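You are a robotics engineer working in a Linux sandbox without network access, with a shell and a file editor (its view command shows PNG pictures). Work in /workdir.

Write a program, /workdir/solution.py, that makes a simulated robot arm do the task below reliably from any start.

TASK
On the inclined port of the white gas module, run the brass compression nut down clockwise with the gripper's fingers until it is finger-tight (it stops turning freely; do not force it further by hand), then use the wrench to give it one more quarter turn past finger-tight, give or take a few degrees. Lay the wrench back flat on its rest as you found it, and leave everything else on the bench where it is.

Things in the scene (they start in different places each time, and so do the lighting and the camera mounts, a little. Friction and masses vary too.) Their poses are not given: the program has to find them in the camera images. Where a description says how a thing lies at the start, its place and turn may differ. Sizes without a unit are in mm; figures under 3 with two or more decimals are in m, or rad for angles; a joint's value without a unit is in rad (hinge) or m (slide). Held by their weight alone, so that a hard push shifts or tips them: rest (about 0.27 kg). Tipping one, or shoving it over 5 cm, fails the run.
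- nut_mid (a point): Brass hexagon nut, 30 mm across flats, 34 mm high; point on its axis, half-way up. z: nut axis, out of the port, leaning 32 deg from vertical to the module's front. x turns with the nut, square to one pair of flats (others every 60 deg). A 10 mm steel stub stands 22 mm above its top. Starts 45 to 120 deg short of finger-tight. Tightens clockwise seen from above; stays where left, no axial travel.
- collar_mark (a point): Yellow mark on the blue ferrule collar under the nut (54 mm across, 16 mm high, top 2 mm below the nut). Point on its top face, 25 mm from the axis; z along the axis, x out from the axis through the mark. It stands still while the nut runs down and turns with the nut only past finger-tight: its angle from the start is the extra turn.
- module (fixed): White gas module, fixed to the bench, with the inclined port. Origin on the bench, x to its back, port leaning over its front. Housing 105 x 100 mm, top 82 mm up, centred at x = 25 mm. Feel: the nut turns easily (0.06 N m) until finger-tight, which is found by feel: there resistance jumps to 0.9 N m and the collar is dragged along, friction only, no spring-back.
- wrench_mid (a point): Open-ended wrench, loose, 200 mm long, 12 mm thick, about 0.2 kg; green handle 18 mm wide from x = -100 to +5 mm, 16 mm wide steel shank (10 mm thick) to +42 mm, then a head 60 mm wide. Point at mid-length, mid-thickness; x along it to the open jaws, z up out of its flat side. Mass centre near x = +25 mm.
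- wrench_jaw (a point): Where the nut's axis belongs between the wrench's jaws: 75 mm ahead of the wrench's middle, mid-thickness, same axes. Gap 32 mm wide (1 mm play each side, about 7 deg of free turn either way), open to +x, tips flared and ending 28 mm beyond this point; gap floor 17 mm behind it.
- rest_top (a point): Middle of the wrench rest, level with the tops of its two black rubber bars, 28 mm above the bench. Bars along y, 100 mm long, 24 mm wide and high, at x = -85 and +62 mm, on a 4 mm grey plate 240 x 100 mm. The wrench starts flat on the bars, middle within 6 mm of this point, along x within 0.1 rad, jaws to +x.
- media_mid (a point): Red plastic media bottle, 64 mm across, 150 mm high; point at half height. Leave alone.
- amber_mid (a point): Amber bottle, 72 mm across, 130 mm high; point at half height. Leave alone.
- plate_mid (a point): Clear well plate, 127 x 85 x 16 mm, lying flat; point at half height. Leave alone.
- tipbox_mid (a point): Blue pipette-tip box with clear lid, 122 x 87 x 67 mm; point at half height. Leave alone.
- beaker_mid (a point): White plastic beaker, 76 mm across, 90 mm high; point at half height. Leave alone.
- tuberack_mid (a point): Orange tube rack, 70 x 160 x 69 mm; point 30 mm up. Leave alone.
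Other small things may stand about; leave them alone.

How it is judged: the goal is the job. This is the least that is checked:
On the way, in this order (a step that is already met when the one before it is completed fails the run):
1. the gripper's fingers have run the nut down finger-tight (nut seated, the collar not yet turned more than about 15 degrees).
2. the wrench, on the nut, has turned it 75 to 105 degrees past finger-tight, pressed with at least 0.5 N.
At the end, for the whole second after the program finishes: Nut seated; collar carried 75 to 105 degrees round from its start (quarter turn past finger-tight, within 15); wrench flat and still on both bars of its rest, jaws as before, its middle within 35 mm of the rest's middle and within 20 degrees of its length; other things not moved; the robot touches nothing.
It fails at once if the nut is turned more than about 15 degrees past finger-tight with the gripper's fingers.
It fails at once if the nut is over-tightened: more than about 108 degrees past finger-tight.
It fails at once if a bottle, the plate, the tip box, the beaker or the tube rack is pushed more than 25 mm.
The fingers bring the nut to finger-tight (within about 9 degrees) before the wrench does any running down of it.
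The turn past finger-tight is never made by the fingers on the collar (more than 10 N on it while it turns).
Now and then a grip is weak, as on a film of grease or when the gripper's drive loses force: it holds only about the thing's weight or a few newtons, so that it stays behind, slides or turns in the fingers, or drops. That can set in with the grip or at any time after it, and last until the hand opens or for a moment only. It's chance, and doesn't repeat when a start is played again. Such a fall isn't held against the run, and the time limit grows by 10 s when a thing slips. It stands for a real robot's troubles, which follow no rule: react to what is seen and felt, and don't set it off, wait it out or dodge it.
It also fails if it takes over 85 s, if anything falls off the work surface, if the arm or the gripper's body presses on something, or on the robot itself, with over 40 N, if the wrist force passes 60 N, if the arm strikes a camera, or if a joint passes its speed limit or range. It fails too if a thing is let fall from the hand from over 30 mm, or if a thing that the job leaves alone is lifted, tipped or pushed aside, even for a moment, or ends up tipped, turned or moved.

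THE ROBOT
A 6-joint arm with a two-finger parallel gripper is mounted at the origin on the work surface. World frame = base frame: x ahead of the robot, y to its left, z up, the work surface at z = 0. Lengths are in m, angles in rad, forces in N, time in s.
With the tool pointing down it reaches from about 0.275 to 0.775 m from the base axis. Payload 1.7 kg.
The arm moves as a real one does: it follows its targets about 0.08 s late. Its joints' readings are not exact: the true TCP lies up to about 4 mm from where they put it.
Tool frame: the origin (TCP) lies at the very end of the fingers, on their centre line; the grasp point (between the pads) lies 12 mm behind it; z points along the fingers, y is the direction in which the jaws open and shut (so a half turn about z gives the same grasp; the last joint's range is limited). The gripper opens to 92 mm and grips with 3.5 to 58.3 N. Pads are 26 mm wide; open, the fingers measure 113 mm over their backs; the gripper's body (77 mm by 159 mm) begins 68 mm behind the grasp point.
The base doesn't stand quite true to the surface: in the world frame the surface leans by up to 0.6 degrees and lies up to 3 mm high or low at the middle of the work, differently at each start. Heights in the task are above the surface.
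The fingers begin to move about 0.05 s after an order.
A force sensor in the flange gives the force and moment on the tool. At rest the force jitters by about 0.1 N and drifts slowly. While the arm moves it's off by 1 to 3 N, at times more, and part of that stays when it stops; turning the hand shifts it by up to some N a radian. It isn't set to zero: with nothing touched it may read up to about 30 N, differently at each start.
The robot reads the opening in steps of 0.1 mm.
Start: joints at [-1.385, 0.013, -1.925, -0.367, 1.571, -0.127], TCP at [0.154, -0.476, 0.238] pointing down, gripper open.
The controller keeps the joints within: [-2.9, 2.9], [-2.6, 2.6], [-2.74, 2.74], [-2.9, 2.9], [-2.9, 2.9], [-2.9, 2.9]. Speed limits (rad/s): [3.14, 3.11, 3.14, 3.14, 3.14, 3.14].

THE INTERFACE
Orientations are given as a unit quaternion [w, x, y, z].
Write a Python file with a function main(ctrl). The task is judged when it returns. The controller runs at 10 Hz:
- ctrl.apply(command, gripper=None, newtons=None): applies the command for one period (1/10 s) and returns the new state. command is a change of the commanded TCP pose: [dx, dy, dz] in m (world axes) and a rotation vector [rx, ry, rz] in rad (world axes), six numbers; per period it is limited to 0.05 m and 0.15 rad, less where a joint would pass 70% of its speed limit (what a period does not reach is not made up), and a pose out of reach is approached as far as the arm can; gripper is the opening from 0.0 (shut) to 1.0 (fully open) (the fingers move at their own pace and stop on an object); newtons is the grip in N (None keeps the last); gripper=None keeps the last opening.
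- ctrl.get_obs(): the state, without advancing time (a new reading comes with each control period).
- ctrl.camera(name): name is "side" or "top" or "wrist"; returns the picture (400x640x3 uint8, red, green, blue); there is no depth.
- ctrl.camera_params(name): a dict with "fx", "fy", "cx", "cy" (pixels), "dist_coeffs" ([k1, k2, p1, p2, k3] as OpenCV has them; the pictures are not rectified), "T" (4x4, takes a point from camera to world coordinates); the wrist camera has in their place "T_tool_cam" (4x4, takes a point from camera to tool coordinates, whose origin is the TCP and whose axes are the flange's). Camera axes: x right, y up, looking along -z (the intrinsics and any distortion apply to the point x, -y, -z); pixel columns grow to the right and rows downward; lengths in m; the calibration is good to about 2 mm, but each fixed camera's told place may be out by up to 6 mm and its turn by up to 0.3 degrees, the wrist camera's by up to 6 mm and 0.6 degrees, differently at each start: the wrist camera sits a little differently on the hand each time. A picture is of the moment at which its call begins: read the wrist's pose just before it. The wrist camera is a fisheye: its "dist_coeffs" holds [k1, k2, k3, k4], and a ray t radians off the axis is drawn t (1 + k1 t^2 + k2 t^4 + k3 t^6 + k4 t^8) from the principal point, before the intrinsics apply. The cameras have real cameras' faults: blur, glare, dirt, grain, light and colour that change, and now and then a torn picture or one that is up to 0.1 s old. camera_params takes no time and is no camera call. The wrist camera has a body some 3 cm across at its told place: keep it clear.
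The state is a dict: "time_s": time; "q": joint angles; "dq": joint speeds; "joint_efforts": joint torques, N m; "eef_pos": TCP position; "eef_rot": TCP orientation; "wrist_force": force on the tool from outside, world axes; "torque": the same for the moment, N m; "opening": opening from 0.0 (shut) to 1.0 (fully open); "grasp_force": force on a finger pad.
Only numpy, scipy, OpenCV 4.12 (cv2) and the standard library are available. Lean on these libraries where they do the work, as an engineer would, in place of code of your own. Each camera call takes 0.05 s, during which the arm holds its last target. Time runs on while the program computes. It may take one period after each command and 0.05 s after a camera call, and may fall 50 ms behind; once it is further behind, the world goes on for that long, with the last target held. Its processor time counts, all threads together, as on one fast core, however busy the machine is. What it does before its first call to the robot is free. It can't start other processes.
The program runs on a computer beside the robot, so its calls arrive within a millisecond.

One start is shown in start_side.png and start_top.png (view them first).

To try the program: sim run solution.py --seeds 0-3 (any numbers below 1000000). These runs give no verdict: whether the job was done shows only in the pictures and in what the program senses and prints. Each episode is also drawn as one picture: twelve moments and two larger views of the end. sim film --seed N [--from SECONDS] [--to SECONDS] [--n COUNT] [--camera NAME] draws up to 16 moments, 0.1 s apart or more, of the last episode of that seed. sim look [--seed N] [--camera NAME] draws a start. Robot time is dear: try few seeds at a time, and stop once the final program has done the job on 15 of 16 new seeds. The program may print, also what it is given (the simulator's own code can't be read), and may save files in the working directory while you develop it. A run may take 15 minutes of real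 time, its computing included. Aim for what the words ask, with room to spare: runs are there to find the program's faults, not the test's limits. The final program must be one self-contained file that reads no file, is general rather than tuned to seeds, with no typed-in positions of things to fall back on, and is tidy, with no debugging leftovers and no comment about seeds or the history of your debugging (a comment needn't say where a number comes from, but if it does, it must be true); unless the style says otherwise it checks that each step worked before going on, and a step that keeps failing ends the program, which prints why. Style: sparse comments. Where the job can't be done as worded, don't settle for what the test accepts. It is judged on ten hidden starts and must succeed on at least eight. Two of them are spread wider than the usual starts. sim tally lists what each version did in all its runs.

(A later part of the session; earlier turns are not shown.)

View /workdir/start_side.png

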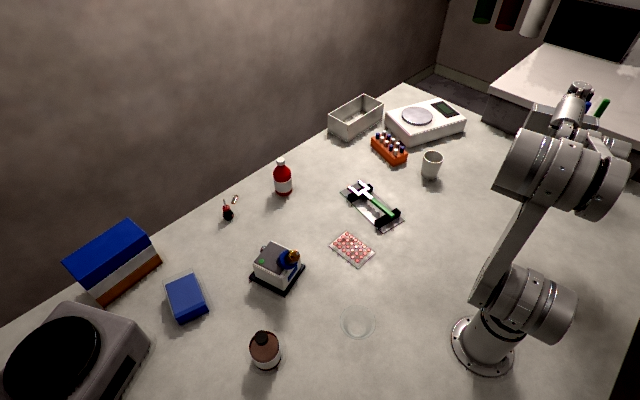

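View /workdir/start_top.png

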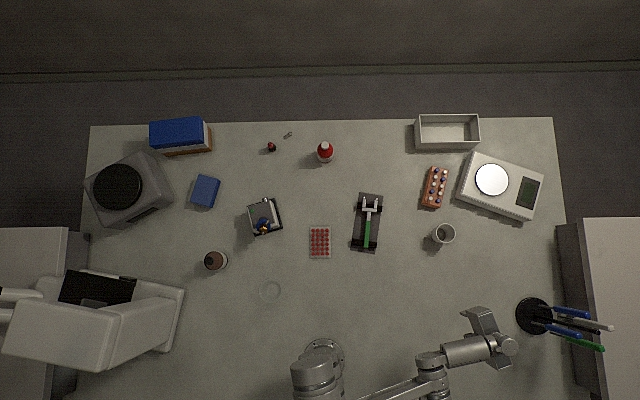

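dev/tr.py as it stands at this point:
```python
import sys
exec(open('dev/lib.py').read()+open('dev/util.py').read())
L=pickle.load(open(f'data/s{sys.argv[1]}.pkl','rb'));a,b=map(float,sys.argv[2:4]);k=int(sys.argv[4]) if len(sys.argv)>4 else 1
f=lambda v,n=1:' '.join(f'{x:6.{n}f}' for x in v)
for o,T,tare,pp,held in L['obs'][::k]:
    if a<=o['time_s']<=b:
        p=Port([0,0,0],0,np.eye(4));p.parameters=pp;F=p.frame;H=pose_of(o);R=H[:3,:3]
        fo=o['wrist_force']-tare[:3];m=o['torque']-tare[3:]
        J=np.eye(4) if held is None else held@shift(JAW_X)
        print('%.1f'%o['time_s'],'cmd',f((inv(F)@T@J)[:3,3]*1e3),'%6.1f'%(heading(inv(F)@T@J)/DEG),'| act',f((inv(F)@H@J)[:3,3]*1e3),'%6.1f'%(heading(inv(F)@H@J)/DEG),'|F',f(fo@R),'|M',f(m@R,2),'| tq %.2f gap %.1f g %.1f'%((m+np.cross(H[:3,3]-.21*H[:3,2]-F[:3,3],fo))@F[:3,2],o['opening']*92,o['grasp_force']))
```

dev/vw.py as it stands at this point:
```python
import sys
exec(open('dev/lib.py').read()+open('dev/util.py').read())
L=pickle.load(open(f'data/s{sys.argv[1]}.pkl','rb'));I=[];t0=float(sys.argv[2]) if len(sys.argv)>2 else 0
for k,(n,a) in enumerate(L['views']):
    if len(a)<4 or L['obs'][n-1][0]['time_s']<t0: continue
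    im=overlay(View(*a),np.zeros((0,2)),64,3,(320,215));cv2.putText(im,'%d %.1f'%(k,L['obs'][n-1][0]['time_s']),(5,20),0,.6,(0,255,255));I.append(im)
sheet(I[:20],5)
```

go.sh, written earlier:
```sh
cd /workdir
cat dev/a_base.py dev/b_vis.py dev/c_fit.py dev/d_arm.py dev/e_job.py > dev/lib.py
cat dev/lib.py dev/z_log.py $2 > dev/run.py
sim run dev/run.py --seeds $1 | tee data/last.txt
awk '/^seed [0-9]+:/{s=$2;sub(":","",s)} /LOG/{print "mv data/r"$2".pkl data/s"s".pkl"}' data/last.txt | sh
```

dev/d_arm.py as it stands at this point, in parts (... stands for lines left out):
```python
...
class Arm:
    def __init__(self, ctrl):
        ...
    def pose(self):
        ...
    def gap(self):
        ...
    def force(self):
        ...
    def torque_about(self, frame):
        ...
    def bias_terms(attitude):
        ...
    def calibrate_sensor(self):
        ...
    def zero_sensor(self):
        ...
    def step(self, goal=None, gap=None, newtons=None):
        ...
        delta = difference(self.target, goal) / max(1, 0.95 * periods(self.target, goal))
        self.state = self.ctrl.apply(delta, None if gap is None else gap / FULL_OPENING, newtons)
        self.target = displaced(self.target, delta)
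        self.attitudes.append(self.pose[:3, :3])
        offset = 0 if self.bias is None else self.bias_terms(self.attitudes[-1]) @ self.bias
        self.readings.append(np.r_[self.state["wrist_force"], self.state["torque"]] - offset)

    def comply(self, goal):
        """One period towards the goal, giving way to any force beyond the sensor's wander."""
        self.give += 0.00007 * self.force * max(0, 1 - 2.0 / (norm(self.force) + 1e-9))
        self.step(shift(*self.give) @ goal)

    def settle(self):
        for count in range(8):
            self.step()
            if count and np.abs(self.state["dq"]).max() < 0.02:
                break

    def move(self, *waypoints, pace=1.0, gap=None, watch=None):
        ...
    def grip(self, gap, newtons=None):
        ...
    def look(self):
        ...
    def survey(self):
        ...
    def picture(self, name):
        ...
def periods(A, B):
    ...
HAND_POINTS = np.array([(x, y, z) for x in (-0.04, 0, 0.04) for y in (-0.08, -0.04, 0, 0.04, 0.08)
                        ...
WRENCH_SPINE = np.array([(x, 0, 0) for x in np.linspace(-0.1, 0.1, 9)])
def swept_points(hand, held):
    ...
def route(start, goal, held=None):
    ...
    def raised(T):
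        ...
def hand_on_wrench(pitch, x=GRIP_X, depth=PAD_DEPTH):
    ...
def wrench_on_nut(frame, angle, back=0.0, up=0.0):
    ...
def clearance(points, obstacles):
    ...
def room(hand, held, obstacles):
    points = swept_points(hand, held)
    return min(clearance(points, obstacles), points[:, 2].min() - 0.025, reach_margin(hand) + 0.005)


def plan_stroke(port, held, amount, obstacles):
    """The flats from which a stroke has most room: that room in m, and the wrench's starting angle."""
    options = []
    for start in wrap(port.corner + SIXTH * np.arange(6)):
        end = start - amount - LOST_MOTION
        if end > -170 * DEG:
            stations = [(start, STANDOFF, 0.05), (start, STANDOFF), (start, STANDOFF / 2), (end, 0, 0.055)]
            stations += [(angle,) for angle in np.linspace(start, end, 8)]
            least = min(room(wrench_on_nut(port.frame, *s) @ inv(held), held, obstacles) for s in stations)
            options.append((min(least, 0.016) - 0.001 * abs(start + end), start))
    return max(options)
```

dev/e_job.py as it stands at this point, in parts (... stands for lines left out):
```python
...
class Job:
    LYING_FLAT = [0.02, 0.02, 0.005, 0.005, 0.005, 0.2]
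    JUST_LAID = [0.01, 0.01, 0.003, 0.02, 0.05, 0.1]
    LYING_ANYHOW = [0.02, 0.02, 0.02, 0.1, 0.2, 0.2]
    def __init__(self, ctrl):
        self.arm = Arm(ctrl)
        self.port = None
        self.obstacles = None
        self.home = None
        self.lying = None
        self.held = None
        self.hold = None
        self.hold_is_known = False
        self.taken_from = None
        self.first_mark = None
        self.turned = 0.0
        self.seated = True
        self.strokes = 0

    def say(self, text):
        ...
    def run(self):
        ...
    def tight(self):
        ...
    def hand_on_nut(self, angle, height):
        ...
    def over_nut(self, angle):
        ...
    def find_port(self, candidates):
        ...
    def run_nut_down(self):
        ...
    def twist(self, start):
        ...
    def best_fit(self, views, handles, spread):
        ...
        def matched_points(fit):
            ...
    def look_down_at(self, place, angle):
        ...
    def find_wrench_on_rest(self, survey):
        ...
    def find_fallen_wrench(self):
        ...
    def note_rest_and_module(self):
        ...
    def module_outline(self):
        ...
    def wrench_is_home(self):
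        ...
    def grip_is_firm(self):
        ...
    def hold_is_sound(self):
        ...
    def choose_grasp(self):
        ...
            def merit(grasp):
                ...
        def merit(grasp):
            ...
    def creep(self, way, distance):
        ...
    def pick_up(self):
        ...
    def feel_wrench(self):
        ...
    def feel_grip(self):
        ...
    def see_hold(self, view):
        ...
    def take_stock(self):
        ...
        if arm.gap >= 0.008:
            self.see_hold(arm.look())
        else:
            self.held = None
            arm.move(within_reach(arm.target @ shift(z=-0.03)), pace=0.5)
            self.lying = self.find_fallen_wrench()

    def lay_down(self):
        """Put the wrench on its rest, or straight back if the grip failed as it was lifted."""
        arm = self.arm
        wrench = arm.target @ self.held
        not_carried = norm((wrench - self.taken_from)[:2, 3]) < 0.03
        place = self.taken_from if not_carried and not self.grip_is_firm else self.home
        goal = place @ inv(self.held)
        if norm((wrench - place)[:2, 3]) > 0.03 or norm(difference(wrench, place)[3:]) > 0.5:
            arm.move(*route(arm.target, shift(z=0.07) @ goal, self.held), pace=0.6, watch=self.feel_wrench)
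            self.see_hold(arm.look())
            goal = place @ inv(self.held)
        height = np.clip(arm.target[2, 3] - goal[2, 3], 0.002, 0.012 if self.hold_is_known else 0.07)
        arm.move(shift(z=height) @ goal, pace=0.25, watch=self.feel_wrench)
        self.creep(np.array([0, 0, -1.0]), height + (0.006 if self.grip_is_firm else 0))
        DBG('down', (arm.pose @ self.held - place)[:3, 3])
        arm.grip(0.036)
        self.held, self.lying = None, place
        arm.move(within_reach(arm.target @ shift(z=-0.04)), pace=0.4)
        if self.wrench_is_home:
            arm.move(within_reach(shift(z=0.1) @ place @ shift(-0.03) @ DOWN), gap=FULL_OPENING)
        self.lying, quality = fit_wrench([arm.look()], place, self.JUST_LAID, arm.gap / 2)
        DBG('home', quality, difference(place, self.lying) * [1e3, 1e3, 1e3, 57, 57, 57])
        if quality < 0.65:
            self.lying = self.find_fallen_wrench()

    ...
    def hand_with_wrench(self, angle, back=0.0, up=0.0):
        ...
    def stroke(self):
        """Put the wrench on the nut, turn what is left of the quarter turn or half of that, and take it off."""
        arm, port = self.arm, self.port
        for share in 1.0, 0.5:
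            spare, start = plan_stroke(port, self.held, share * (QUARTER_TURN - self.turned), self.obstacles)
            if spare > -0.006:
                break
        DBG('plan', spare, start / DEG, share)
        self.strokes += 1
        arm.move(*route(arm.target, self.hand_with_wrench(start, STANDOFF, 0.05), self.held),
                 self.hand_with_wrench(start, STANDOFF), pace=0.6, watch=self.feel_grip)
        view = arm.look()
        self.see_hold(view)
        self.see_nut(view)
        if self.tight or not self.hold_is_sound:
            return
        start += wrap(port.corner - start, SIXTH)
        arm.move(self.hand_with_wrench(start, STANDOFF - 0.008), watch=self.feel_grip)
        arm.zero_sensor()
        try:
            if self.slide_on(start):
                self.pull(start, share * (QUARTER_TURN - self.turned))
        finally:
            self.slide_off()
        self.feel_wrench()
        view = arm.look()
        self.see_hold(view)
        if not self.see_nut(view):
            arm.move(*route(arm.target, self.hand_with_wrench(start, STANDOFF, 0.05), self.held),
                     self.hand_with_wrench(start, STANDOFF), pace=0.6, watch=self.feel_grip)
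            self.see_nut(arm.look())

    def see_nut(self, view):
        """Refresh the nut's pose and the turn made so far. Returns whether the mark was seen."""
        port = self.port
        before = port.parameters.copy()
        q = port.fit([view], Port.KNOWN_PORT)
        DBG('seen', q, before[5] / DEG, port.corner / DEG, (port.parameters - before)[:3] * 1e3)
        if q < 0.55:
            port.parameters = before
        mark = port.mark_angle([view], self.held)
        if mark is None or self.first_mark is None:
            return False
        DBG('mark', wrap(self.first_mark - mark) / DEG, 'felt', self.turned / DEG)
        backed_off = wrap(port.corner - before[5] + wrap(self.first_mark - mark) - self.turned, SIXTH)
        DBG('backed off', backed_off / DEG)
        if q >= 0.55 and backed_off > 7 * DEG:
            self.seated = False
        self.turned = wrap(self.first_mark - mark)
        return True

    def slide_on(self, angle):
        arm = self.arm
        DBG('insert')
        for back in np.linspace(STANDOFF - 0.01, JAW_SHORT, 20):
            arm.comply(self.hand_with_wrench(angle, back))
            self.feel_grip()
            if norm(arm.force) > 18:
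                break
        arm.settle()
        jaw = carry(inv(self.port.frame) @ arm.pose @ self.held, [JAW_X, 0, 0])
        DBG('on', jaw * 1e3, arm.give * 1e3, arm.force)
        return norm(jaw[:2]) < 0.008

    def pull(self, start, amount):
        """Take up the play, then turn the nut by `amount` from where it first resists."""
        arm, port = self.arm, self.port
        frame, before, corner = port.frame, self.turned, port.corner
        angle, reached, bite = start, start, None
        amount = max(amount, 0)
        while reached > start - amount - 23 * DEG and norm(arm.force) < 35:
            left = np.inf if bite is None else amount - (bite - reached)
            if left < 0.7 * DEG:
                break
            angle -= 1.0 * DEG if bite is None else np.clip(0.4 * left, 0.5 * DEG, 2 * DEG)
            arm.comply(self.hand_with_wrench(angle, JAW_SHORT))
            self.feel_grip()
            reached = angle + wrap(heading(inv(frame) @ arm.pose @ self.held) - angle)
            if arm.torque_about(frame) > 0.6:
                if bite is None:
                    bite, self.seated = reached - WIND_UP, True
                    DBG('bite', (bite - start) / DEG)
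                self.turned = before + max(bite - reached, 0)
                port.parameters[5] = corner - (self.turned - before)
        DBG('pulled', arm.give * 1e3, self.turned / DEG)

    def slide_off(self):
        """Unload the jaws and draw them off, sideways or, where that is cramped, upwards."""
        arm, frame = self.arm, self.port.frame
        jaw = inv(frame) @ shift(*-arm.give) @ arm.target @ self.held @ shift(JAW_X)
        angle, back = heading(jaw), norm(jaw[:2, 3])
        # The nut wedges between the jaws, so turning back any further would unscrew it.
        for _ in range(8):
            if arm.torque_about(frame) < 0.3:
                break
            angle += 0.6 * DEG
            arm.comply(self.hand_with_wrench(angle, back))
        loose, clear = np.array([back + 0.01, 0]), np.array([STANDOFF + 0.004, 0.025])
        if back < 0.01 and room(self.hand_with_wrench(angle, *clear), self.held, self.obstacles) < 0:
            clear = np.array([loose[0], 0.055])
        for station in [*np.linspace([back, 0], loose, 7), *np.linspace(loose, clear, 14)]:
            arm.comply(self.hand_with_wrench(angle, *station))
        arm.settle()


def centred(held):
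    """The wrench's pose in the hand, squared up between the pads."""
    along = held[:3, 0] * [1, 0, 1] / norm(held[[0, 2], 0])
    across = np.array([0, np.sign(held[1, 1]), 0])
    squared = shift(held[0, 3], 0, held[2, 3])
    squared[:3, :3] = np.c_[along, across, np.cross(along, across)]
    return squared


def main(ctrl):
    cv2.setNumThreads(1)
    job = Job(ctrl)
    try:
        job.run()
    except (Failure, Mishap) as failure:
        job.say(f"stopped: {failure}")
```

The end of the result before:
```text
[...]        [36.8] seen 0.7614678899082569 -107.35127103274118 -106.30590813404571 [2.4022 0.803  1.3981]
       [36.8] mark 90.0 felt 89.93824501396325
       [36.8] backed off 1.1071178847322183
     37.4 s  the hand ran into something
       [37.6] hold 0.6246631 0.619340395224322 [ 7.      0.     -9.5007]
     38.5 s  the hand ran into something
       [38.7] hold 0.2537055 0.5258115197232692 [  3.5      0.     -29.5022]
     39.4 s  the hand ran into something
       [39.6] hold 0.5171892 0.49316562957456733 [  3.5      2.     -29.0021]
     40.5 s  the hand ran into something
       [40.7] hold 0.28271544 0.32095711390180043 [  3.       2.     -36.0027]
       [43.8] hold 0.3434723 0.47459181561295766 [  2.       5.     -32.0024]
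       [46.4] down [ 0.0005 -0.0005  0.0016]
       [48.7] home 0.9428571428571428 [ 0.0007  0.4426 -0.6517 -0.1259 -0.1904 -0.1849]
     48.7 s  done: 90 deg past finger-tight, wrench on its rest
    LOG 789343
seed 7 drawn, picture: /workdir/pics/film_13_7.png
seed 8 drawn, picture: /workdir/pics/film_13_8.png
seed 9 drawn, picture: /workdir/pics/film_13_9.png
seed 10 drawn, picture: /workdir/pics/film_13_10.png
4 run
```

```bash
cd /workdir; python3 dev/tr.py 10 28.2 29.8; python3 dev/tr.py 10 33.8 37.4; echo; python3 dev/tr.py 9 40.7 43.6;echo; python3 dev/tr.py 4 41 43.6; python3 dev/vw.py 7
```

View /workdir/data/m.png

```text
28.2 cmd    2.8   -1.0    0.0  159.6 | act    1.2    0.5   -0.0  160.5 |F   -0.2   -0.6   -0.8 |M   0.27   0.42   0.04 | tq -0.07 gap 15.6 g 58.0
28.3 cmd    2.8   -1.1    0.0  158.6 | act    1.1   -0.1   -0.5  159.4 |F    0.4   -0.5    0.4 |M   0.30   0.39   0.00 | tq -0.03 gap 15.6 g 58.0
28.4 cmd    2.8   -1.1    0.0  157.6 | act    1.2   -0.4   -0.8  158.4 |F    2.3    2.2    0.3 |M  -0.00   0.58   0.03 | tq 0.09 gap 15.6 g 58.0
28.5 cmd    2.7   -1.1   -0.0  156.6 | act    1.6   -0.6   -0.4  157.4 |F    1.1    3.1    0.5 |M  -0.14   0.60   0.09 | tq 0.08 gap 15.7 g 58.0
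28.6 cmd    2.7   -1.1   -0.0  155.6 | act    2.3   -0.7    0.1  156.3 |F    2.2    2.6    0.8 |M  -0.16   0.60   0.06 | tq 0.08 gap 15.7 g 58.0
28.7 cmd    2.6   -1.0   -0.0  154.6 | act    2.6   -0.8    0.3  155.3 |F    3.1    3.0    1.0 |M  -0.19   0.66   0.06 | tq 0.11 gap 15.7 g 58.0
28.8 cmd    2.6   -0.9   -0.1  153.6 | act    2.7   -0.8    0.4  154.3 |F    2.9    3.2    0.5 |M  -0.29   0.76   0.02 | tq 0.15 gap 15.7 g 58.0
28.9 cmd    2.5   -0.8   -0.1  152.6 | act    2.5   -0.7    0.4  153.3 |F    3.0    3.7    0.5 |M  -0.33   0.86  -0.06 | tq 0.27 gap 15.7 g 58.0
29.0 cmd    2.4   -0.7   -0.1  151.6 | act    2.5   -0.6    0.4  152.3 |F    3.5    3.6    1.0 |M  -0.38   0.85  -0.16 | tq 0.35 gap 15.7 g 58.0
29.1 cmd    2.3   -0.5   -0.2  150.6 | act    2.6   -0.5    0.4  151.3 |F    3.1    3.0    1.3 |M  -0.41   0.84  -0.25 | tq 0.42 gap 15.7 g 58.0
29.2 cmd    2.3   -0.4   -0.2  149.6 | act    2.6   -0.5    0.4  150.3 |F    2.9    3.1    0.3 |M  -0.43   0.87  -0.37 | tq 0.54 gap 15.7 g 58.1
29.3 cmd    2.2   -0.3   -0.2  148.6 | act    2.6   -0.4    0.3  149.3 |F    4.0    3.7    0.2 |M  -0.46   0.88  -0.50 | tq 0.71 gap 15.7 g 58.1
29.4 cmd    2.1   -0.1   -0.2  146.6 | act    2.6   -0.2    0.4  148.0 |F    2.8    4.5   -0.1 |M  -0.39   0.80  -0.71 | tq 0.96 gap 15.7 g 58.2
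29.5 cmd    2.0    0.0   -0.2  144.6 | act    2.5   -0.1    0.4  146.1 |F    3.0    5.5    0.7 |M  -0.46   0.75  -0.78 | tq 1.09 gap 15.7 g 58.2
29.6 cmd    2.0    0.2   -0.3  142.6 | act    2.5   -0.1    0.4  144.1 |F    2.6    3.9    0.9 |M  -0.36   0.72  -0.79 | tq 1.00 gap 15.7 g 58.2
29.7 cmd    1.9    0.3   -0.3  140.6 | act    2.5   -0.0    0.3  142.1 |F    2.7    2.3    0.5 |M  -0.23   0.72  -0.83 | tq 0.96 gap 15.7 g 58.2
33.8 cmd   -2.8    3.7   -1.7   58.6 | act    2.3   -0.6    0.1   59.6 |F   -0.1    0.5    2.5 |M   0.38  -0.37  -1.01 | tq 1.04 gap 15.6 g 58.4
33.9 cmd   -2.9    3.7   -1.7   56.9 | act    2.2   -0.6    0.1   57.7 |F    0.5    1.0    1.7 |M   0.32  -0.41  -1.02 | tq 1.07 gap 15.6 g 58.3
34.0 cmd   -2.9    3.7   -1.7   55.9 | act    2.1   -0.5    0.1   56.3 |F   -0.5    1.9    1.2 |M  -0.01  -0.53  -0.90 | tq 0.99 gap 15.6 g 58.3
34.1 cmd   -2.9    3.7   -1.7   55.4 | act    1.8   -0.2   -0.1   55.4 |F   -1.7    7.1   -1.8 |M  -0.93  -0.84  -0.65 | tq 1.01 gap 15.7 g 58.1
34.2 cmd   -2.7    3.4   -1.7   56.0 | act    1.8   -0.1   -0.1   55.2 |F   -2.1    7.6   -1.7 |M  -1.13  -0.79  -0.59 | tq 0.98 gap 15.7 g 58.1
34.3 cmd   -2.4    3.1   -1.6   56.6 | act    1.5    0.0   -0.1   55.7 |F   -1.9   10.5   -1.6 |M  -1.66  -0.75  -0.28 | tq 0.82 gap 15.7 g 58.0
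34.4 cmd   -1.9    2.7   -1.5   57.2 | act    1.1    0.2   -0.1   56.3 |F   -1.3   13.3   -0.8 |M  -2.28  -0.59   0.05 | tq 0.63 gap 15.7 g 58.0
34.5 cmd   -1.3    2.1   -1.4   57.8 | act    1.0    0.1   -0.2   56.9 |F    1.0   12.0   -1.5 |M  -1.93  -0.03   0.20 | tq 0.42 gap 15.7 g 58.0
34.6 cmd   -0.6    1.8   -1.3   57.8 | act    1.1    0.1   -0.3   57.3 |F    0.4    9.4   -2.0 |M  -1.51  -0.21   0.19 | tq 0.29 gap 15.7 g 58.0
34.7 cmd   -1.1    0.1   -1.2   57.8 | act    1.3    0.0   -0.2   57.4 |F   -0.3    6.7   -1.4 |M  -1.01  -0.34   0.11 | tq 0.23 gap 15.7 g 58.0
34.8 cmd   -1.7   -1.5   -1.1   57.8 | act    1.1   -0.2    0.0   57.5 |F    6.7    6.9    1.9 |M  -0.95   0.86   0.08 | tq 0.28 gap 15.7 g 58.0
34.9 cmd   -2.1   -2.8   -1.2   57.8 | act    0.9   -0.5    0.6   57.5 |F   15.6    6.2    6.5 |M  -0.97   2.15   0.08 | tq 0.26 gap 15.7 g 58.0
35.0 cmd   -2.1   -3.6   -1.6   57.8 | act    0.9   -0.7    0.9   57.5 |F   19.3    5.4    9.7 |M  -0.74   2.69   0.03 | tq 0.27 gap 15.7 g 58.0
35.1 cmd   -2.0   -4.1   -2.2   57.8 | act    1.0   -0.8    1.0   57.5 |F   19.5    3.6   11.0 |M  -0.40   2.77  -0.01 | tq 0.23 gap 15.7 g 58.0
35.2 cmd   -2.0   -4.6   -2.9   57.8 | act    1.1   -0.9    1.0   57.6 |F   19.4    1.8   11.5 |M  -0.02   2.67  -0.07 | tq 0.19 gap 15.6 g 58.0
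35.3 cmd   -1.3   -3.6   -3.6   57.8 | act    1.0   -0.9    0.9   57.6 |F   20.3    2.6   10.0 |M  -0.23   3.01  -0.05 | tq 0.22 gap 15.6 g 58.0
35.4 cmd   -2.2   -5.4   -2.3   57.8 | act    1.1   -0.9    0.8   57.6 |F   18.6    1.0    8.5 |M   0.02   2.67  -0.06 | tq 0.14 gap 15.6 g 58.0
35.5 cmd   -3.3   -7.2   -0.9   57.8 | act    0.6   -1.3    1.4   57.6 |F   29.6    4.1   13.2 |M  -0.43   4.46  -0.06 | tq 0.32 gap 15.7 g 58.0
35.6 cmd   -3.8   -8.5    0.2   57.8 | act    0.1   -2.4    2.8   57.6 |F   31.4    4.8   14.8 |M  -0.49   4.90  -0.17 | tq 0.48 gap 15.7 g 58.0
35.7 cmd   -4.1   -9.7    1.1   57.8 | act   -0.5   -3.4    4.0   57.7 |F   31.9    3.6   14.8 |M  -0.37   4.92  -0.18 | tq 0.43 gap 15.7 g 58.0
35.8 cmd   -4.6  -10.9    2.1   57.8 | act   -1.1   -4.3    5.0   57.7 |F   32.0    3.0   14.0 |M  -0.22   4.95  -0.20 | tq 0.42 gap 15.7 g 58.0
35.9 cmd   -5.0  -12.0    3.2   57.8 | act   -1.6   -5.3    6.0   57.7 |F   31.7    2.4   14.0 |M  -0.13   4.99  -0.21 | tq 0.40 gap 15.7 g 58.0
36.0 cmd   -5.5  -13.1    4.2   57.8 | act   -2.2   -6.2    7.0   57.7 |F   32.1    2.1   13.8 |M  -0.10   5.08  -0.22 | tq 0.40 gap 15.7 g 58.0
36.1 cmd   -6.0  -14.1    5.2   57.8 | act   -2.7   -7.2    8.1   57.7 |F   33.3    2.6   14.7 |M  -0.09   5.15  -0.25 | tq 0.46 gap 15.7 g 58.0
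36.2 cmd   -6.5  -15.1    6.2   57.8 | act   -3.3   -8.2    9.1   57.7 |F   33.3    1.6   14.2 |M  -0.03   5.20  -0.28 | tq 0.43 gap 15.7 g 58.0
36.3 cmd   -6.9  -16.1    7.2   57.8 | act   -3.8   -9.1   10.0   57.7 |F   33.2    1.8   13.4 |M  -0.01   5.24  -0.28 | tq 0.45 gap 15.7 g 58.0
36.4 cmd   -7.4  -17.1    8.3   57.8 | act   -4.4  -10.0   11.1   57.7 |F   33.3    2.4   15.8 |M   0.00   5.23  -0.30 | tq 0.51 gap 15.7 g 58.0
36.5 cmd   -7.9  -18.1    9.2   57.8 | act   -5.0  -11.1   12.0   57.8 |F   32.7    0.5   15.0 |M   0.10   5.14  -0.32 | tq 0.41 gap 15.7 g 58.5
36.6 cmd   -8.5  -19.1   10.2   57.8 | act   -5.7  -12.1   12.8   57.8 |F   32.9    1.0   15.2 |M   0.14   5.09  -0.34 | tq 0.46 gap 15.7 g 60.6
36.7 cmd   -8.5  -19.1   10.2   57.8 | act   -6.1  -12.7   13.5   57.8 |F   32.1    0.8   15.5 |M   0.19   5.03  -0.31 | tq 0.43 gap 15.7 g 62.3
36.8 cmd   -8.5  -19.1   10.2   57.8 | act   -6.2  -12.8   13.5   57.8 |F   32.2    1.1   15.1 |M   0.15   4.96  -0.30 | tq 0.43 gap 15.7 g 62.3
37.3 cmd   -4.5  -15.2    3.9   57.8 | act   -5.2   -8.9    2.9   57.8 |F   30.1   -1.5   16.3 |M   0.58   4.69  -0.41 | tq 0.32 gap 15.7 g 64.9
37.4 cmd   -2.3   -3.6   -0.6   57.8 | act   -4.2   -8.4    4.5   57.9 |F    5.3   -7.4    5.0 |M   1.74   0.20  -0.66 | tq 0.18 gap 15.7 g 58.2

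40.7 cmd   -0.6   -1.7   -0.2  -71.5 | act   -2.3   -1.2    0.3  -70.1 |F    1.7    2.4   -0.4 |M  -0.81   0.13  -0.79 | tq 0.92 gap 15.7 g 58.2
40.8 cmd   -0.6   -1.8   -0.1  -72.9 | act   -2.3   -1.2    0.3  -71.9 |F    0.9    3.2   -0.2 |M  -0.86   0.11  -0.79 | tq 0.96 gap 15.7 g 58.2
40.9 cmd   -0.7   -1.8   -0.1  -73.7 | act   -2.2   -1.3    0.2  -73.2 |F   -0.4    4.1   -2.9 |M  -1.09  -0.22  -0.71 | tq 0.92 gap 15.7 g 58.2
41.0 cmd   -0.9   -1.8   -0.0  -73.1 | act   -2.1   -1.3    0.1  -73.5 |F   -2.5    5.5   -4.5 |M  -1.27  -0.48  -0.67 | tq 0.95 gap 15.7 g 58.1
41.1 cmd   -1.2   -1.8    0.2  -72.5 | act   -1.8   -1.2    0.0  -73.1 |F   -2.6    6.4   -4.9 |M  -1.71  -0.57  -0.37 | tq 0.70 gap 15.7 g 58.0
41.2 cmd   -1.6   -1.8    0.5  -71.9 | act   -1.5   -1.1   -0.0  -72.4 |F   -0.9    9.0   -4.4 |M  -2.03  -0.11  -0.12 | tq 0.58 gap 15.7 g 58.0
41.3 cmd   -2.1   -1.9    0.7  -71.3 | act   -1.6   -1.0    0.0  -71.8 |F   -0.2    6.4   -3.4 |M  -1.45   0.05  -0.04 | tq 0.37 gap 15.7 g 58.0
41.4 cmd   -2.4   -2.0    0.9  -71.3 | act   -1.6   -1.0    0.2  -71.4 |F    0.8    4.1   -1.9 |M  -1.16   0.18  -0.00 | tq 0.22 gap 15.7 g 58.0
41.5 cmd   -3.1   -0.5    1.0  -71.3 | act   -1.7   -0.8    0.4  -71.4 |F    6.0    2.9    0.9 |M  -0.95   1.07  -0.03 | tq 0.19 gap 15.7 g 58.0
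41.6 cmd   -3.7    0.8    0.9  -71.3 | act   -1.8   -0.4    1.0  -71.3 |F   15.6    3.4    7.5 |M  -1.00   2.53   0.00 | tq 0.20 gap 15.7 g 58.0
41.7 cmd   -4.1    1.4    0.5  -71.3 | act   -1.8   -0.3    1.5  -71.3 |F   19.9    3.2   12.3 |M  -0.91   3.12   0.00 | tq 0.20 gap 15.7 g 58.0
41.8 cmd   -4.4    1.7   -0.3  -71.3 | act   -1.7   -0.2    1.9  -71.2 |F   18.2    3.5   12.9 |M  -1.05   2.76  -0.06 | tq 0.28 gap 15.7 g 58.0
41.9 cmd   -4.8    2.1   -1.1  -71.3 | act   -1.7   -0.1    2.0  -71.2 |F   18.1    3.7   12.1 |M  -1.02   2.68  -0.02 | tq 0.24 gap 15.7 g 58.0
42.0 cmd   -5.2    2.5   -1.9  -71.3 | act   -1.8   -0.2    1.8  -71.2 |F   16.2    2.4    9.8 |M  -0.77   2.53  -0.07 | tq 0.22 gap 15.7 g 58.0
42.1 cmd   -5.0    1.5   -2.5  -71.3 | act   -2.0   -0.2    1.4  -71.1 |F   16.4    0.1    5.9 |M  -0.32   2.74  -0.16 | tq 0.19 gap 15.7 g 58.0
42.2 cmd   -5.7    3.6   -0.9  -71.3 | act   -2.0   -0.2    1.4  -71.1 |F   16.5   -0.7    5.3 |M  -0.25   2.76  -0.16 | tq 0.15 gap 15.7 g 58.0
42.3 cmd   -6.4    5.8    0.7  -71.3 | act   -2.5    0.5    2.1  -71.1 |F   28.8    0.8   13.5 |M  -0.35   4.67  -0.22 | tq 0.32 gap 15.7 g 58.0
42.4 cmd   -6.9    7.1    1.7  -71.3 | act   -3.0    2.2    3.6  -71.1 |F   28.8   -0.3   12.3 |M  -0.36   4.77  -0.19 | tq 0.23 gap 15.7 g 58.0
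42.5 cmd   -7.4    8.5    2.9  -71.3 | act   -3.4    3.6    4.7  -71.1 |F   28.8   -0.5   13.1 |M  -0.27   4.71  -0.25 | tq 0.28 gap 15.7 g 58.0
42.6 cmd   -7.8    9.8    4.0  -71.3 | act   -4.0    5.0    5.7  -71.1 |F   28.9   -0.1   12.7 |M  -0.34   4.67  -0.22 | tq 0.27 gap 15.7 g 58.0
42.7 cmd   -8.2   11.1    5.1  -71.3 | act   -4.4    6.3    6.8  -71.1 |F   28.6   -0.1   13.1 |M  -0.30   4.59  -0.24 | tq 0.29 gap 15.7 g 58.0
42.8 cmd   -8.7   12.5    6.2  -71.3 | act   -4.9    7.7    7.9  -71.1 |F   29.3   -1.4   14.3 |M  -0.16   4.72  -0.25 | tq 0.22 gap 15.7 g 60.0
42.9 cmd   -9.0   13.8    7.2  -71.3 | act   -5.3    8.9    9.0  -71.1 |F   30.9   -1.1   15.0 |M  -0.29   4.93  -0.22 | tq 0.21 gap 15.7 g 62.9
43.0 cmd   -9.3   15.0    8.1  -71.3 | act   -5.6   10.0   10.0  -71.1 |F   31.8   -0.1   15.9 |M  -0.41   5.12  -0.20 | tq 0.25 gap 15.7 g 64.7
43.1 cmd   -9.7   16.2    9.0  -71.3 | act   -5.9   11.1   11.0  -71.1 |F   31.7   -0.4   16.7 |M  -0.42   5.10  -0.19 | tq 0.22 gap 15.7 g 65.5
43.2 cmd  -10.1   17.3    9.9  -71.3 | act   -6.3   12.2   12.0  -71.1 |F   31.0    0.8   13.1 |M  -0.53   5.16  -0.18 | tq 0.29 gap 15.8 g 58.4
43.3 cmd  -10.5   18.5   10.9  -71.3 | act   -6.4   12.9   13.3  -71.1 |F   32.3    1.1   13.5 |M  -0.68   5.57  -0.14 | tq 0.27 gap 15.8 g 58.6
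43.4 cmd  -11.0   19.6   12.0  -71.3 | act   -6.7   14.0   14.4  -71.1 |F   33.9    1.9   13.1 |M  -0.71   5.71  -0.10 | tq 0.29 gap 15.8 g 58.6
43.5 cmd  -11.0   19.6   12.0  -71.3 | act   -7.0   14.8   15.2  -71.1 |F   34.0    2.9   14.2 |M  -0.80   5.83  -0.10 | tq 0.35 gap 15.8 g 58.6

41.1 cmd   -1.6    2.8   -0.5   50.4 | act    2.7   -1.6    0.2   51.1 |F   -3.2    0.7    2.2 |M  -0.33  -0.79  -0.78 | tq 0.81 gap 15.7 g 58.3
41.2 cmd   -1.7    2.8   -0.5   49.8 | act    2.3   -1.4    0.2   49.9 |F   -1.6    4.3    1.7 |M  -1.10  -0.69  -0.57 | tq 0.79 gap 15.7 g 58.1
41.3 cmd   -1.6    2.6   -0.6   49.8 | act    2.1   -1.3    0.1   49.5 |F   -0.0    7.1    2.2 |M  -1.42  -0.38  -0.46 | tq 0.83 gap 15.7 g 58.0
41.4 cmd   -1.2    2.3   -0.7   51.8 | act    1.8   -1.0    0.1   50.0 |F    0.5   10.6    2.7 |M  -1.99  -0.41  -0.08 | tq 0.63 gap 15.7 g 57.9
41.5 cmd   -0.7    1.9   -0.9   53.8 | act    1.3   -0.8   -0.1   51.9 |F    2.3   10.0    2.1 |M  -2.00  -0.01   0.54 | tq -0.03 gap 15.7 g 58.0
41.6 cmd   -0.1    1.5   -1.0   55.8 | act    1.3   -0.7   -0.5   53.9 |F   -0.4    9.4   -2.7 |M  -1.97  -0.21   0.67 | tq -0.18 gap 15.7 g 58.0
41.7 cmd    0.4    1.2   -0.8   57.8 | act    1.5   -0.8   -0.6   55.9 |F   -2.3    7.0   -3.8 |M  -1.69  -0.51   0.59 | tq -0.23 gap 15.6 g 58.0
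41.8 cmd    0.8    0.8   -0.6   59.8 | act    1.6   -0.9   -0.3   57.9 |F   -1.1    6.6   -0.8 |M  -1.42  -0.44   0.50 | tq -0.16 gap 15.6 g 58.0
41.9 cmd    1.1    0.5   -0.6   61.2 | act    1.6   -1.0   -0.2   59.7 |F   -0.2    5.9   -0.3 |M  -1.27  -0.31   0.47 | tq -0.17 gap 15.6 g 58.0
42.0 cmd    1.3    0.4   -0.6   61.2 | act    1.7   -1.1   -0.2   60.7 |F    0.1    4.5   -0.7 |M  -1.07  -0.30   0.41 | tq -0.17 gap 15.6 g 57.9
42.1 cmd    1.5    0.3   -0.5   61.2 | act    1.7   -1.0   -0.3   60.8 |F   -0.6    4.4   -0.8 |M  -1.13  -0.37   0.44 | tq -0.21 gap 15.6 g 57.9
42.2 cmd    1.2   -0.5   -0.1   61.2 | act    1.8   -1.0   -0.2   60.9 |F   -1.7    3.6    0.3 |M  -0.95  -0.66   0.39 | tq -0.20 gap 15.6 g 57.9
42.3 cmd    0.6   -2.0    0.6   61.2 | act    1.7   -1.2    0.2   61.0 |F    3.7    4.5    4.6 |M  -1.01   0.22   0.39 | tq -0.15 gap 15.6 g 57.9
42.4 cmd   -0.1   -3.6    1.3   61.2 | act    1.2   -1.5    1.0   61.0 |F   14.6    2.8   11.8 |M  -0.80   1.88   0.19 | tq -0.02 gap 15.6 g 58.0
42.5 cmd   -0.6   -4.9    1.6   61.2 | act    0.8   -2.6    2.1   61.1 |F  -10.0    1.5   -4.9 |M  -0.46  -1.94   0.07 | tq -0.01 gap 15.6 g 58.0
42.6 cmd   -2.1   -7.8    3.2   61.2 | act   -0.3   -4.5    3.3   61.1 |F    6.6    2.1    2.0 |M  -0.62   0.76   0.13 | tq -0.00 gap 15.6 g 58.0
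42.7 cmd   -3.2  -10.1    4.4   61.2 | act   -2.1   -7.7    4.2   61.2 |F    5.2    2.6    1.1 |M  -0.61   0.58   0.14 | tq 0.03 gap 15.6 g 58.0
42.8 cmd   -4.6  -12.7    5.9   61.2 | act   -3.8  -10.9    5.1   61.2 |F    2.4    2.0    1.6 |M  -0.51   0.09   0.14 | tq -0.01 gap 15.6 g 58.0
42.9 cmd   -6.1  -15.7    7.4   61.2 | act   -5.4  -13.9    6.4   61.2 |F    2.6    1.4    1.7 |M  -0.37   0.00   0.11 | tq -0.02 gap 15.6 g 58.0
43.0 cmd   -7.8  -18.8    9.1   61.2 | act   -7.0  -16.9    8.0   61.2 |F    1.4   -0.3    1.2 |M  -0.27  -0.06   0.09 | tq -0.10 gap 15.6 g 58.0
43.1 cmd   -9.6  -22.1   10.9   61.2 | act   -8.6  -20.1    9.8   61.2 |F    1.8   -0.4   -0.0 |M  -0.20  -0.09   0.06 | tq -0.09 gap 15.6 g 58.0
43.2 cmd  -11.6  -25.7   12.8   61.2 | act  -10.3  -23.5   11.7   61.2 |F    0.9   -0.8    0.4 |M  -0.19  -0.10   0.07 | tq -0.13 gap 15.6 g 58.0
43.3 cmd  -13.6  -29.4   14.8   61.2 | act  -12.1  -27.1   13.8   61.2 |F    0.5    0.2    1.7 |M  -0.18  -0.08   0.07 | tq -0.05 gap 15.6 g 58.0
43.4 cmd  -15.7  -33.2   16.9   61.2 | act  -14.1  -30.8   15.8   61.2 |F    1.1    0.5    0.6 |M  -0.21  -0.09   0.06 | tq -0.01 gap 15.6 g 58.0
43.5 cmd  -17.9  -37.2   19.0   61.2 | act  -16.1  -34.7   18.0   61.2 |F    1.2   -0.6    0.4 |M  -0.18  -0.08   0.06 | tq -0.11 gap 15.6 g 58.0
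43.6 cmd  -20.2  -41.4   21.2   61.2 | act  -18.3  -38.8   20.1   61.2 |F    2.0    0.4    0.7 |M  -0.20  -0.07   0.06 | tq -0.01 gap 15.6 g 58.0
```

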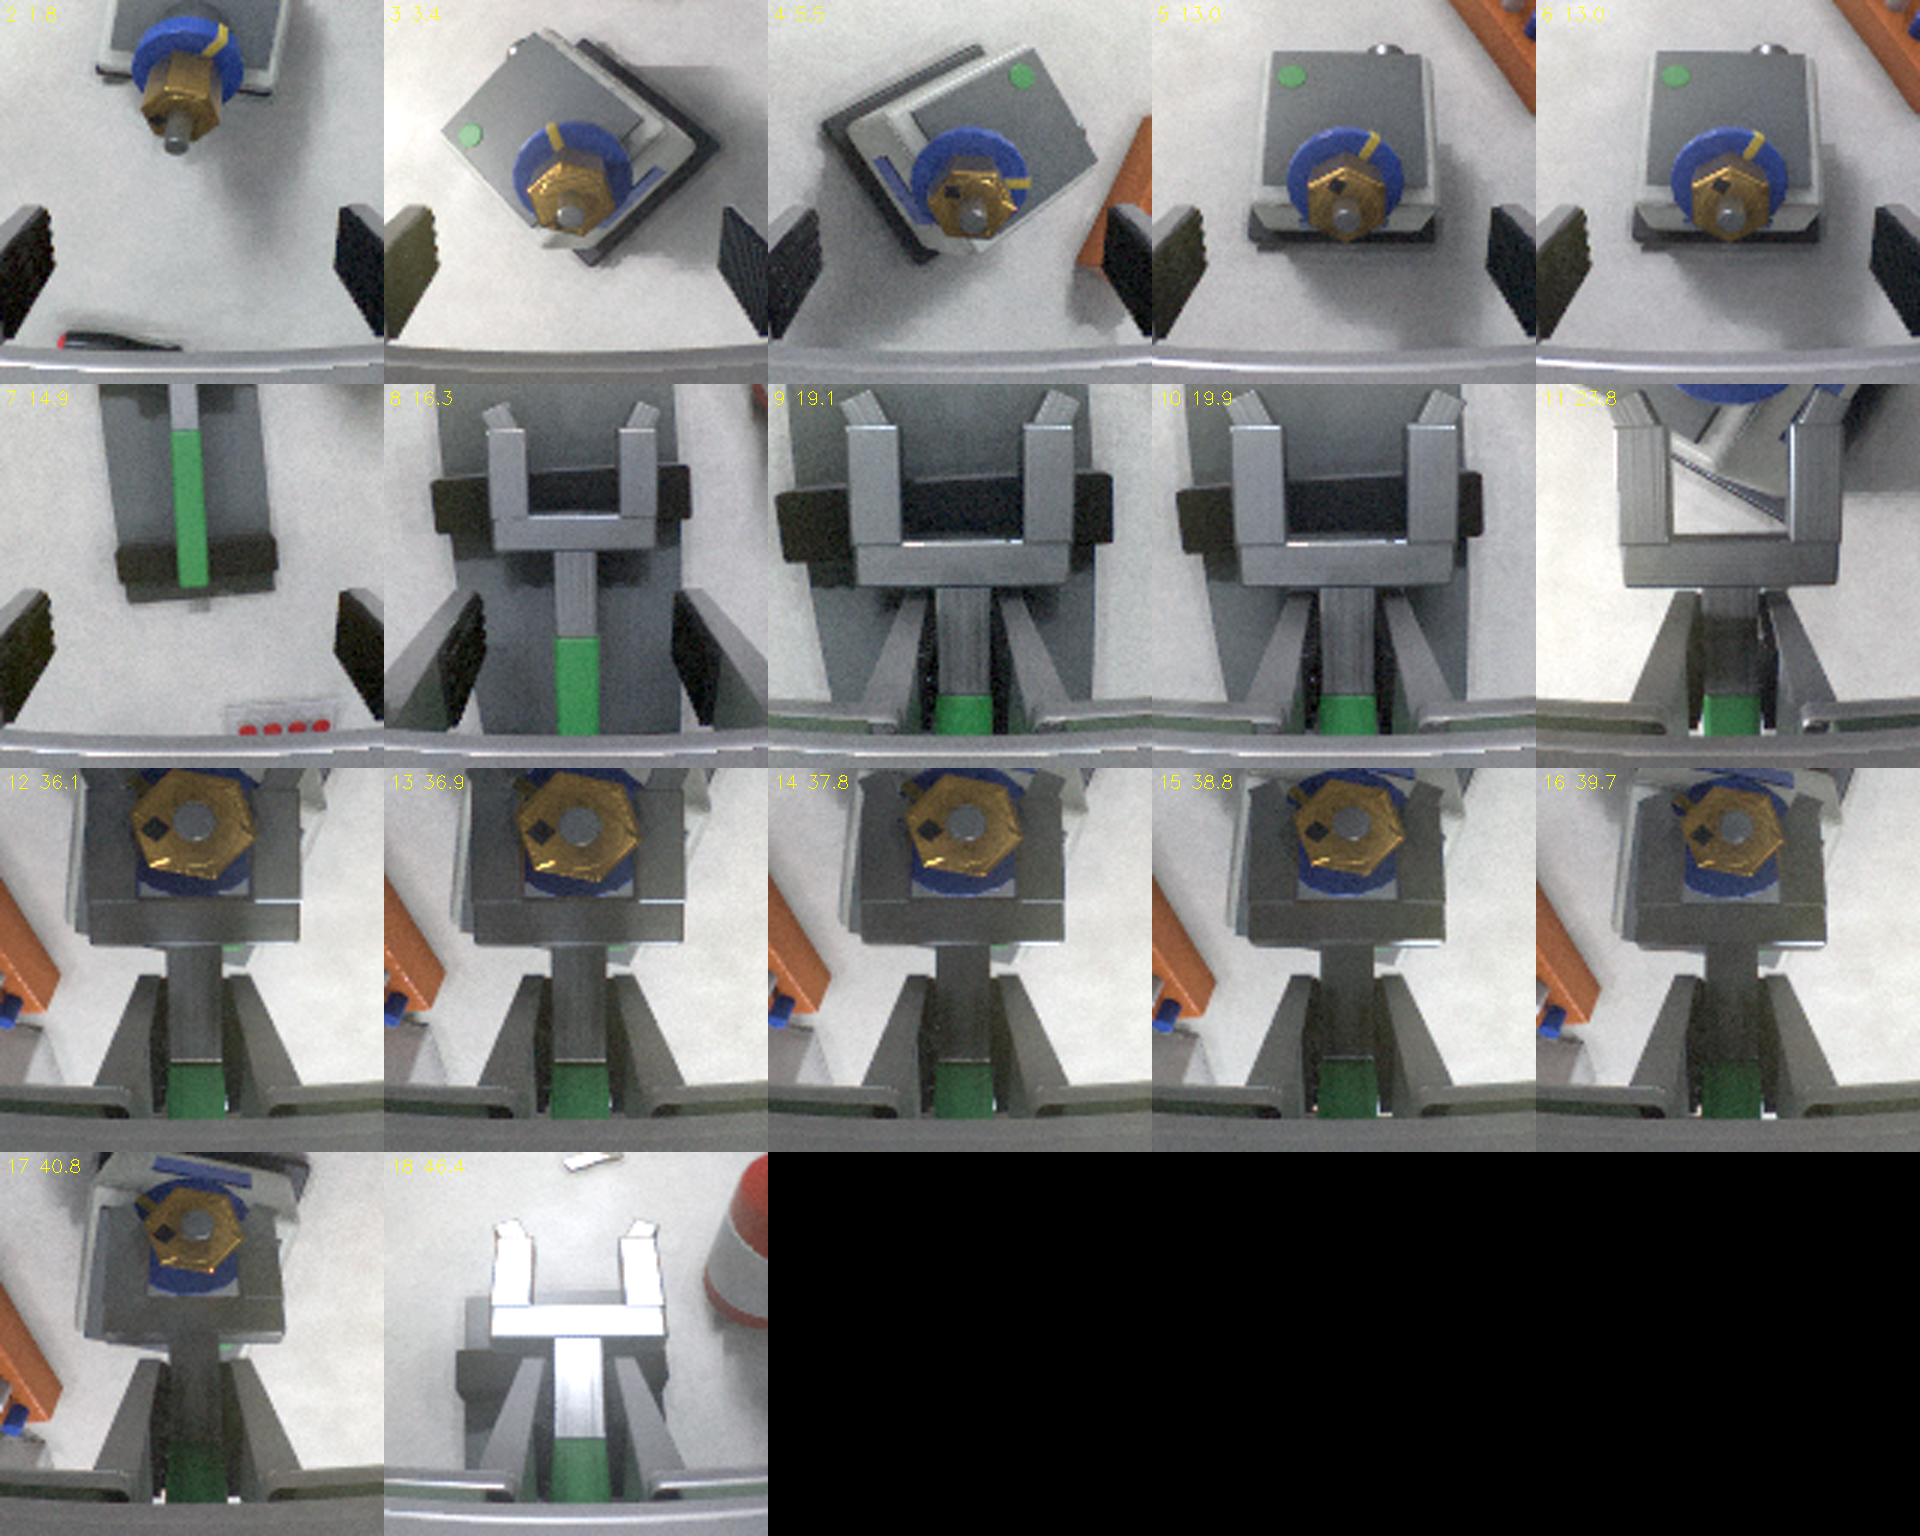

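```bash
cd /workdir; python3 - <<'E'
exec(open('dev/ed.py').read())
ed('d_arm',
(("    def comply","    def settle"),'''    def comply(self, goal, insist=np.zeros(3)):
        """One period towards the goal, giving way to forces except along the direction `insist`."""
        force = self.force - insist * (self.force @ insist)
        self.give += 0.00007 * force * max(0, 1 - 2.0 / (norm(force) + 1e-9))
        self.step(shift(*self.give) @ goal)

'''),
("    points = swept_points(hand, held)\n    return min(clear",'''    q = joints(hand)
    forearm_end = (turn(z=q[0]) @ shift(z=SHOULDER_Z) @ turn(y=q[1]) @ shift(z=UPPER_ARM)
                   @ turn(y=-q[2]) @ shift(z=FOREARM))
    under_wrist = carry(forearm_end, [(0, y, 0) for y in (-0.06, 0, 0.06, 0.1)]) - [0, 0, 0.055]
    points = np.vstack([swept_points(hand, held), under_wrist])
    return min(clear'''),
("(end, 0, 0.055)]","(end, 0.01, 0.055)]"))
ed('e_job',
(("        goal = place @ inv(self.held)\n        if norm","        DBG('down'"),'''        goal, askew = self.hand_for_laying(place)
        if norm((wrench - place)[:2, 3]) > 0.03 or norm(difference(arm.target, goal)[3:]) > 0.2:
            arm.move(*route(arm.target, shift(z=0.08) @ goal, self.held), pace=0.6, watch=self.feel_wrench)
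            self.see_hold(arm.look())
            goal, askew = self.hand_for_laying(place)
        level = self.hold_is_known and not askew
        height = np.clip(arm.target[2, 3] - goal[2, 3], 0.002, 0.012 if level else 0.07)
        arm.move(shift(z=height) @ goal, pace=0.25, watch=self.feel_wrench)
        if not level:
            # A light grip lets the wrench swing flat as it lands.
            arm.grip(0.0, 10.0)
        self.creep(np.array([0, 0, -1.0]), height + (0.006 if self.grip_is_firm else 0))
'''),
("    def lay_down(self):",'''    def hand_for_laying(self, place):
        """The hand's pose that lays the wrench at `place`, and whether the hand's lean had to be limited."""
        grasp = inv(self.held) @ shift(z=-PAD_DEPTH)
        pitch = np.arctan2(-grasp[0, 2], -grasp[2, 2])
        excess = pitch - np.clip(pitch, -20 * DEG, 35 * DEG)
        grasp = displaced(grasp, np.array([0, 0, 0, 0, -excess, 0]))
        return place @ grasp @ shift(z=PAD_DEPTH), abs(excess) > 2 * DEG

    def lay_down(self):'''),
(("        try:\n            if self.slide_on","    def see_nut"),'''        try:
            if self.slide_on(start):
                self.pull(start, max(share * (QUARTER_TURN - self.turned), 0))
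        finally:
            self.slide_off()
        self.feel_wrench()
        view = arm.look()
        self.see_hold(view)
        if not self.see_nut(view) and self.first_mark is not None:
            self.go_and_see_mark()

    def go_and_see_mark(self):
        arm = self.arm
        angles = self.first_mark - self.turned + np.arange(95, 270, 17) * DEG
        hands = [within_reach(self.hand_with_wrench(angle, 0.07, 0.07)) for angle in angles]
        hand = max(hands, key=lambda T: min(room(T, self.held, self.obstacles), 0.004) - 1e-4 * periods(arm.target, T))
        arm.move(*route(arm.target, hand, self.held), pace=0.6, watch=self.feel_grip)
        self.see_nut(arm.look())

'''),
(("    def see_nut","    def slide_on"),'''    def see_nut(self, view):
        """Refresh the nut's pose and the turn made. Returns whether the mark or the hexagon confirms the turn."""
        port = self.port
        expected = port.parameters.copy()
        q = port.fit([view], Port.KNOWN_PORT)
        found = q > 0.55
        behind = wrap(port.corner - expected[5], SIXTH)
        DBG('seen', q, 'behind', behind / DEG, (port.parameters - expected)[:3] * 1e3)
        if not found:
            port.parameters = expected
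        mark = port.mark_angle([view], self.held)
        if mark is None or self.first_mark is None:
            return found and abs(behind) < 4 * DEG
        felt, self.turned = self.turned, wrap(self.first_mark - mark)
        DBG('mark', self.turned / DEG, 'felt', felt / DEG, 'backed off', wrap(behind + self.turned - felt, SIXTH) / DEG)
        if found and wrap(behind + self.turned - felt, SIXTH) > 6 * DEG:
            self.seated = False
        return True

'''),
(("        angle, reached, bite =","def centred"),'''        angle, reached, bite = start, start, None
        while angle > start - amount - 24 * DEG and norm(arm.force) < 35:
            left = np.inf if bite is None else amount - (bite - reached)
            if left < 0.7 * DEG:
                break
            angle -= 1.0 * DEG if bite is None else np.clip(0.4 * left, 0.5 * DEG, 2 * DEG)
            arm.comply(self.hand_with_wrench(angle, JAW_SHORT))
            self.keep_grip()
            self.feel_grip()
            reached = angle + wrap(heading(inv(frame) @ arm.pose @ self.held) - angle)
            if arm.torque_about(frame) > 0.6:
                if bite is None:
                    bite, self.seated, self.wedged = reached - WIND_UP, True, True
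                    DBG('bite', (bite - start) / DEG)
                self.turned = before + max(bite - reached, 0)
                port.parameters[5] = corner - (self.turned - before)
        DBG('pulled', arm.give * 1e3, self.turned / DEG)

    def keep_grip(self):
        """Renew a weak grip on the spot while the nut, wedged in the jaws, holds the wrench up."""
        if self.wedged and not self.grip_is_firm:
            self.feel_wrench()
            self.say("the grip is weak: gripping again on the nut")
            self.arm.grip(0.03)
            self.arm.grip(0.0)
            self.see_hold(self.arm.look())

    def free_jaws(self, loaded, back):
        """Turn back and tug until the wedged nut lets go, then seat it again without load. Returns the angle."""
        arm = self.arm

        def swing(start, end, count):
            for between in np.linspace(start, end, count + 1)[1:]:
                arm.comply(self.hand_with_wrench(between, back))
                self.keep_grip()

        angle = loaded
        for slack in loaded + np.array([13, 19, 25]) * DEG:
            swing(angle, slack, 7)
            angle = slack
            outward = -wrench_on_nut(self.port.frame, angle)[:3, 0]
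            origin, tug, free = arm.pose[:3, 3], 0.0, False
            for _ in range(20):
                tension = -arm.force @ outward
                free = (arm.pose[:3, 3] - origin) @ outward > 0.002 and tension < 8
                if free:
                    break
                tug += 0.0008 * (tension < 22)
                arm.comply(self.hand_with_wrench(angle, back + tug), insist=outward)
                self.keep_grip()
            DBG('tug', tug, free)
            if free:
                break
        swing(angle, loaded + 6.5 * DEG, 6)
        swing(loaded + 6.5 * DEG, loaded + 9 * DEG, 3)
        return loaded + 9 * DEG

    def slide_off(self):
        """Draw the jaws off the nut, sideways or, where that is cramped, upwards."""
        arm = self.arm
        jaw = inv(self.port.frame) @ shift(*-arm.give) @ arm.target @ self.held @ shift(JAW_X)
        angle, back = heading(jaw), norm(jaw[:2, 3])
        try:
            if self.wedged or arm.torque_about(self.port.frame) > 0.3:
                angle = self.free_jaws(angle, back)
        finally:
            self.wedged = False
        self.feel_wrench()
        loose, clear = np.array([back + 0.008, 0]), np.array([STANDOFF + 0.004, 0.025])
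        if back < 0.01 and room(self.hand_with_wrench(angle, *clear), self.held, self.obstacles) < 0:
            clear = np.array([loose[0], 0.055])
        outward = -wrench_on_nut(self.port.frame, angle)[:3, 0]
        for station in [*np.linspace([back, 0], loose, 6)[1:-1], *np.linspace(loose, clear, 14)]:
            arm.comply(self.hand_with_wrench(angle, *station), insist=outward * (norm(arm.force) < 20))
        arm.settle()


'''),
("        self.strokes = 0\n","        self.wedged = False\n        self.strokes = 0\n"))
E
sh dev/go.sh 9-10 | grep -v -e "\] port" -e close -e "\] gap"
```

```text
seed 9: ran (46.94 s, 1.19 s of it while the program computed)
  peaks (forces smoothed over 0.04 s; joint_speed as a share of its limit): {'wrist_N': 15.53, 'joint_speed': 0.41}
  printed:
      5.7 s  nut at [ 0.483 -0.299  0.127], outline match 0.89
       [11.7] felt -85.43527161053373
       [11.7] seen 0.9014084507042254 -85.94423518636253 [ 0.4835 -0.2994  0.1276] 5.305800926062762
     11.9 s  finger-tight after 59 deg
       [14.1] wrench [(array([0.5715, 0.2442, 0.0297]), np.float64(1.0)), (array([0.4766, 0.2295, 0.0262]), np.float64(0.46))]
       [19.1] hold 0.85943407 0.8594340682029724 [0. 0. 0.]
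       [19.1] plan 0.0025360508717643653 34.05576481363745 1.0
       [23.9] hold 0.45851195 0.481207328081131 [0.5 0.  0. ]
       [23.9] seen 0.8155339805825242 behind -0.726194263689058 [0.1641 0.6798 1.8829]
       [23.9] mark 0.0 felt 0.0 backed off -0.726194263689058
       [24.8] insert
       [27.0] on [-2.1967 -1.857   0.5239] [0. 0. 0.] [-1.1813 -1.0008 -1.2794]
       [28.5] bite -17.236800568831963
       [33.2] pulled [-0.0787 -4.8738  0.0498] 89.41133489512376
       [34.4] tug 0.004 True
       [37.3] hold 0.121674605 0.3933167002322567 [ 5.5     0.     -9.5007]
       [37.3] seen 0.8571428571428571 behind 2.9373511777775914 [-0.0443 -2.2435 -1.1805]
       [41.2] hold 0.59853894 0.612781358277362 [ 4.      0.     -8.0006]
       [43.5] down [ 0.0009 -0.      0.0052]
       [45.5] home 0.9642857142857143 [-1.0402 -0.1743 -0.3104  0.053  -0.2982 -0.1638]
     45.5 s  done: 89 deg past finger-tight, wrench on its rest
    LOG 194130
seed 10: ran (50.18 s, 1.32 s of it while the program computed)
  peaks (forces smoothed over 0.04 s; joint_speed as a share of its limit): {'wrist_N': 25.79, 'joint_speed': 0.43}
  printed:
      7.1 s  nut at [0.596 0.212 0.128], outline match 0.88
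       [13.0] felt -15.026751044048014
       [13.0] seen 0.9420289855072463 -16.70830688299933 [0.5955 0.2123 0.1288] 5.462880558742252
     13.2 s  finger-tight after 64 deg
       [15.2] wrench [(array([ 0.5937, -0.2576,  0.033 ]), np.float64(1.0)), (array([ 0.4998, -0.2789,  0.0293]), np.float64(0.46))]
       [20.0] hold 0.8776979 0.8776978850364685 [0. 0. 0.]
       [20.0] plan 0.01215009363501834 163.29169311700068 1.0
       [24.8] hold 0.764114 0.7641140222549438 [0. 0. 0.]
       [24.8] seen 0.8484848484848485 behind 0.19383661222529863 [-2.6243  1.1717  0.3855]
       [24.8] mark 0.0 felt 0.0 backed off 0.19383661222529863
       [25.7] insert
       [27.9] on [ 2.9601 -1.0509  0.5018] [0. 0. 0.] [0.0799 0.3457 0.8216]
       [29.3] bite -16.26432805286336
       [34.0] pulled [ 1.28    5.6946 -1.738 ] 89.56320946611703
       [36.7] tug 0.009600000000000003 False
       [37.8] tug 0.0032 True
       [40.7] hold 0.6361063 0.6461954519516903 [0.     0.     1.5001]
       [40.7] seen 0.8876404494382022 behind 1.7119860530674387 [2.6582 1.6018 0.4132]
       [40.7] mark 88.00000000000001 felt 89.56320946611703 backed off 0.1487765869504238
       [44.1] hold 0.57737225 0.605656075041605 [0.     0.     2.5002]
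       [46.7] down [ 0.0009 -0.0008  0.0005]
       [48.7] home 1.0 [ 0.0913 -0.0326 -0.1833 -0.169   0.0972 -0.1   ]
     48.7 s  done: 88 deg past finger-tight, wrench on its rest
    LOG 789343
seed 9 drawn, picture: /workdir/pics/film_15_9.png
seed 10 drawn, picture: /workdir/pics/film_15_10.png
2 run
```

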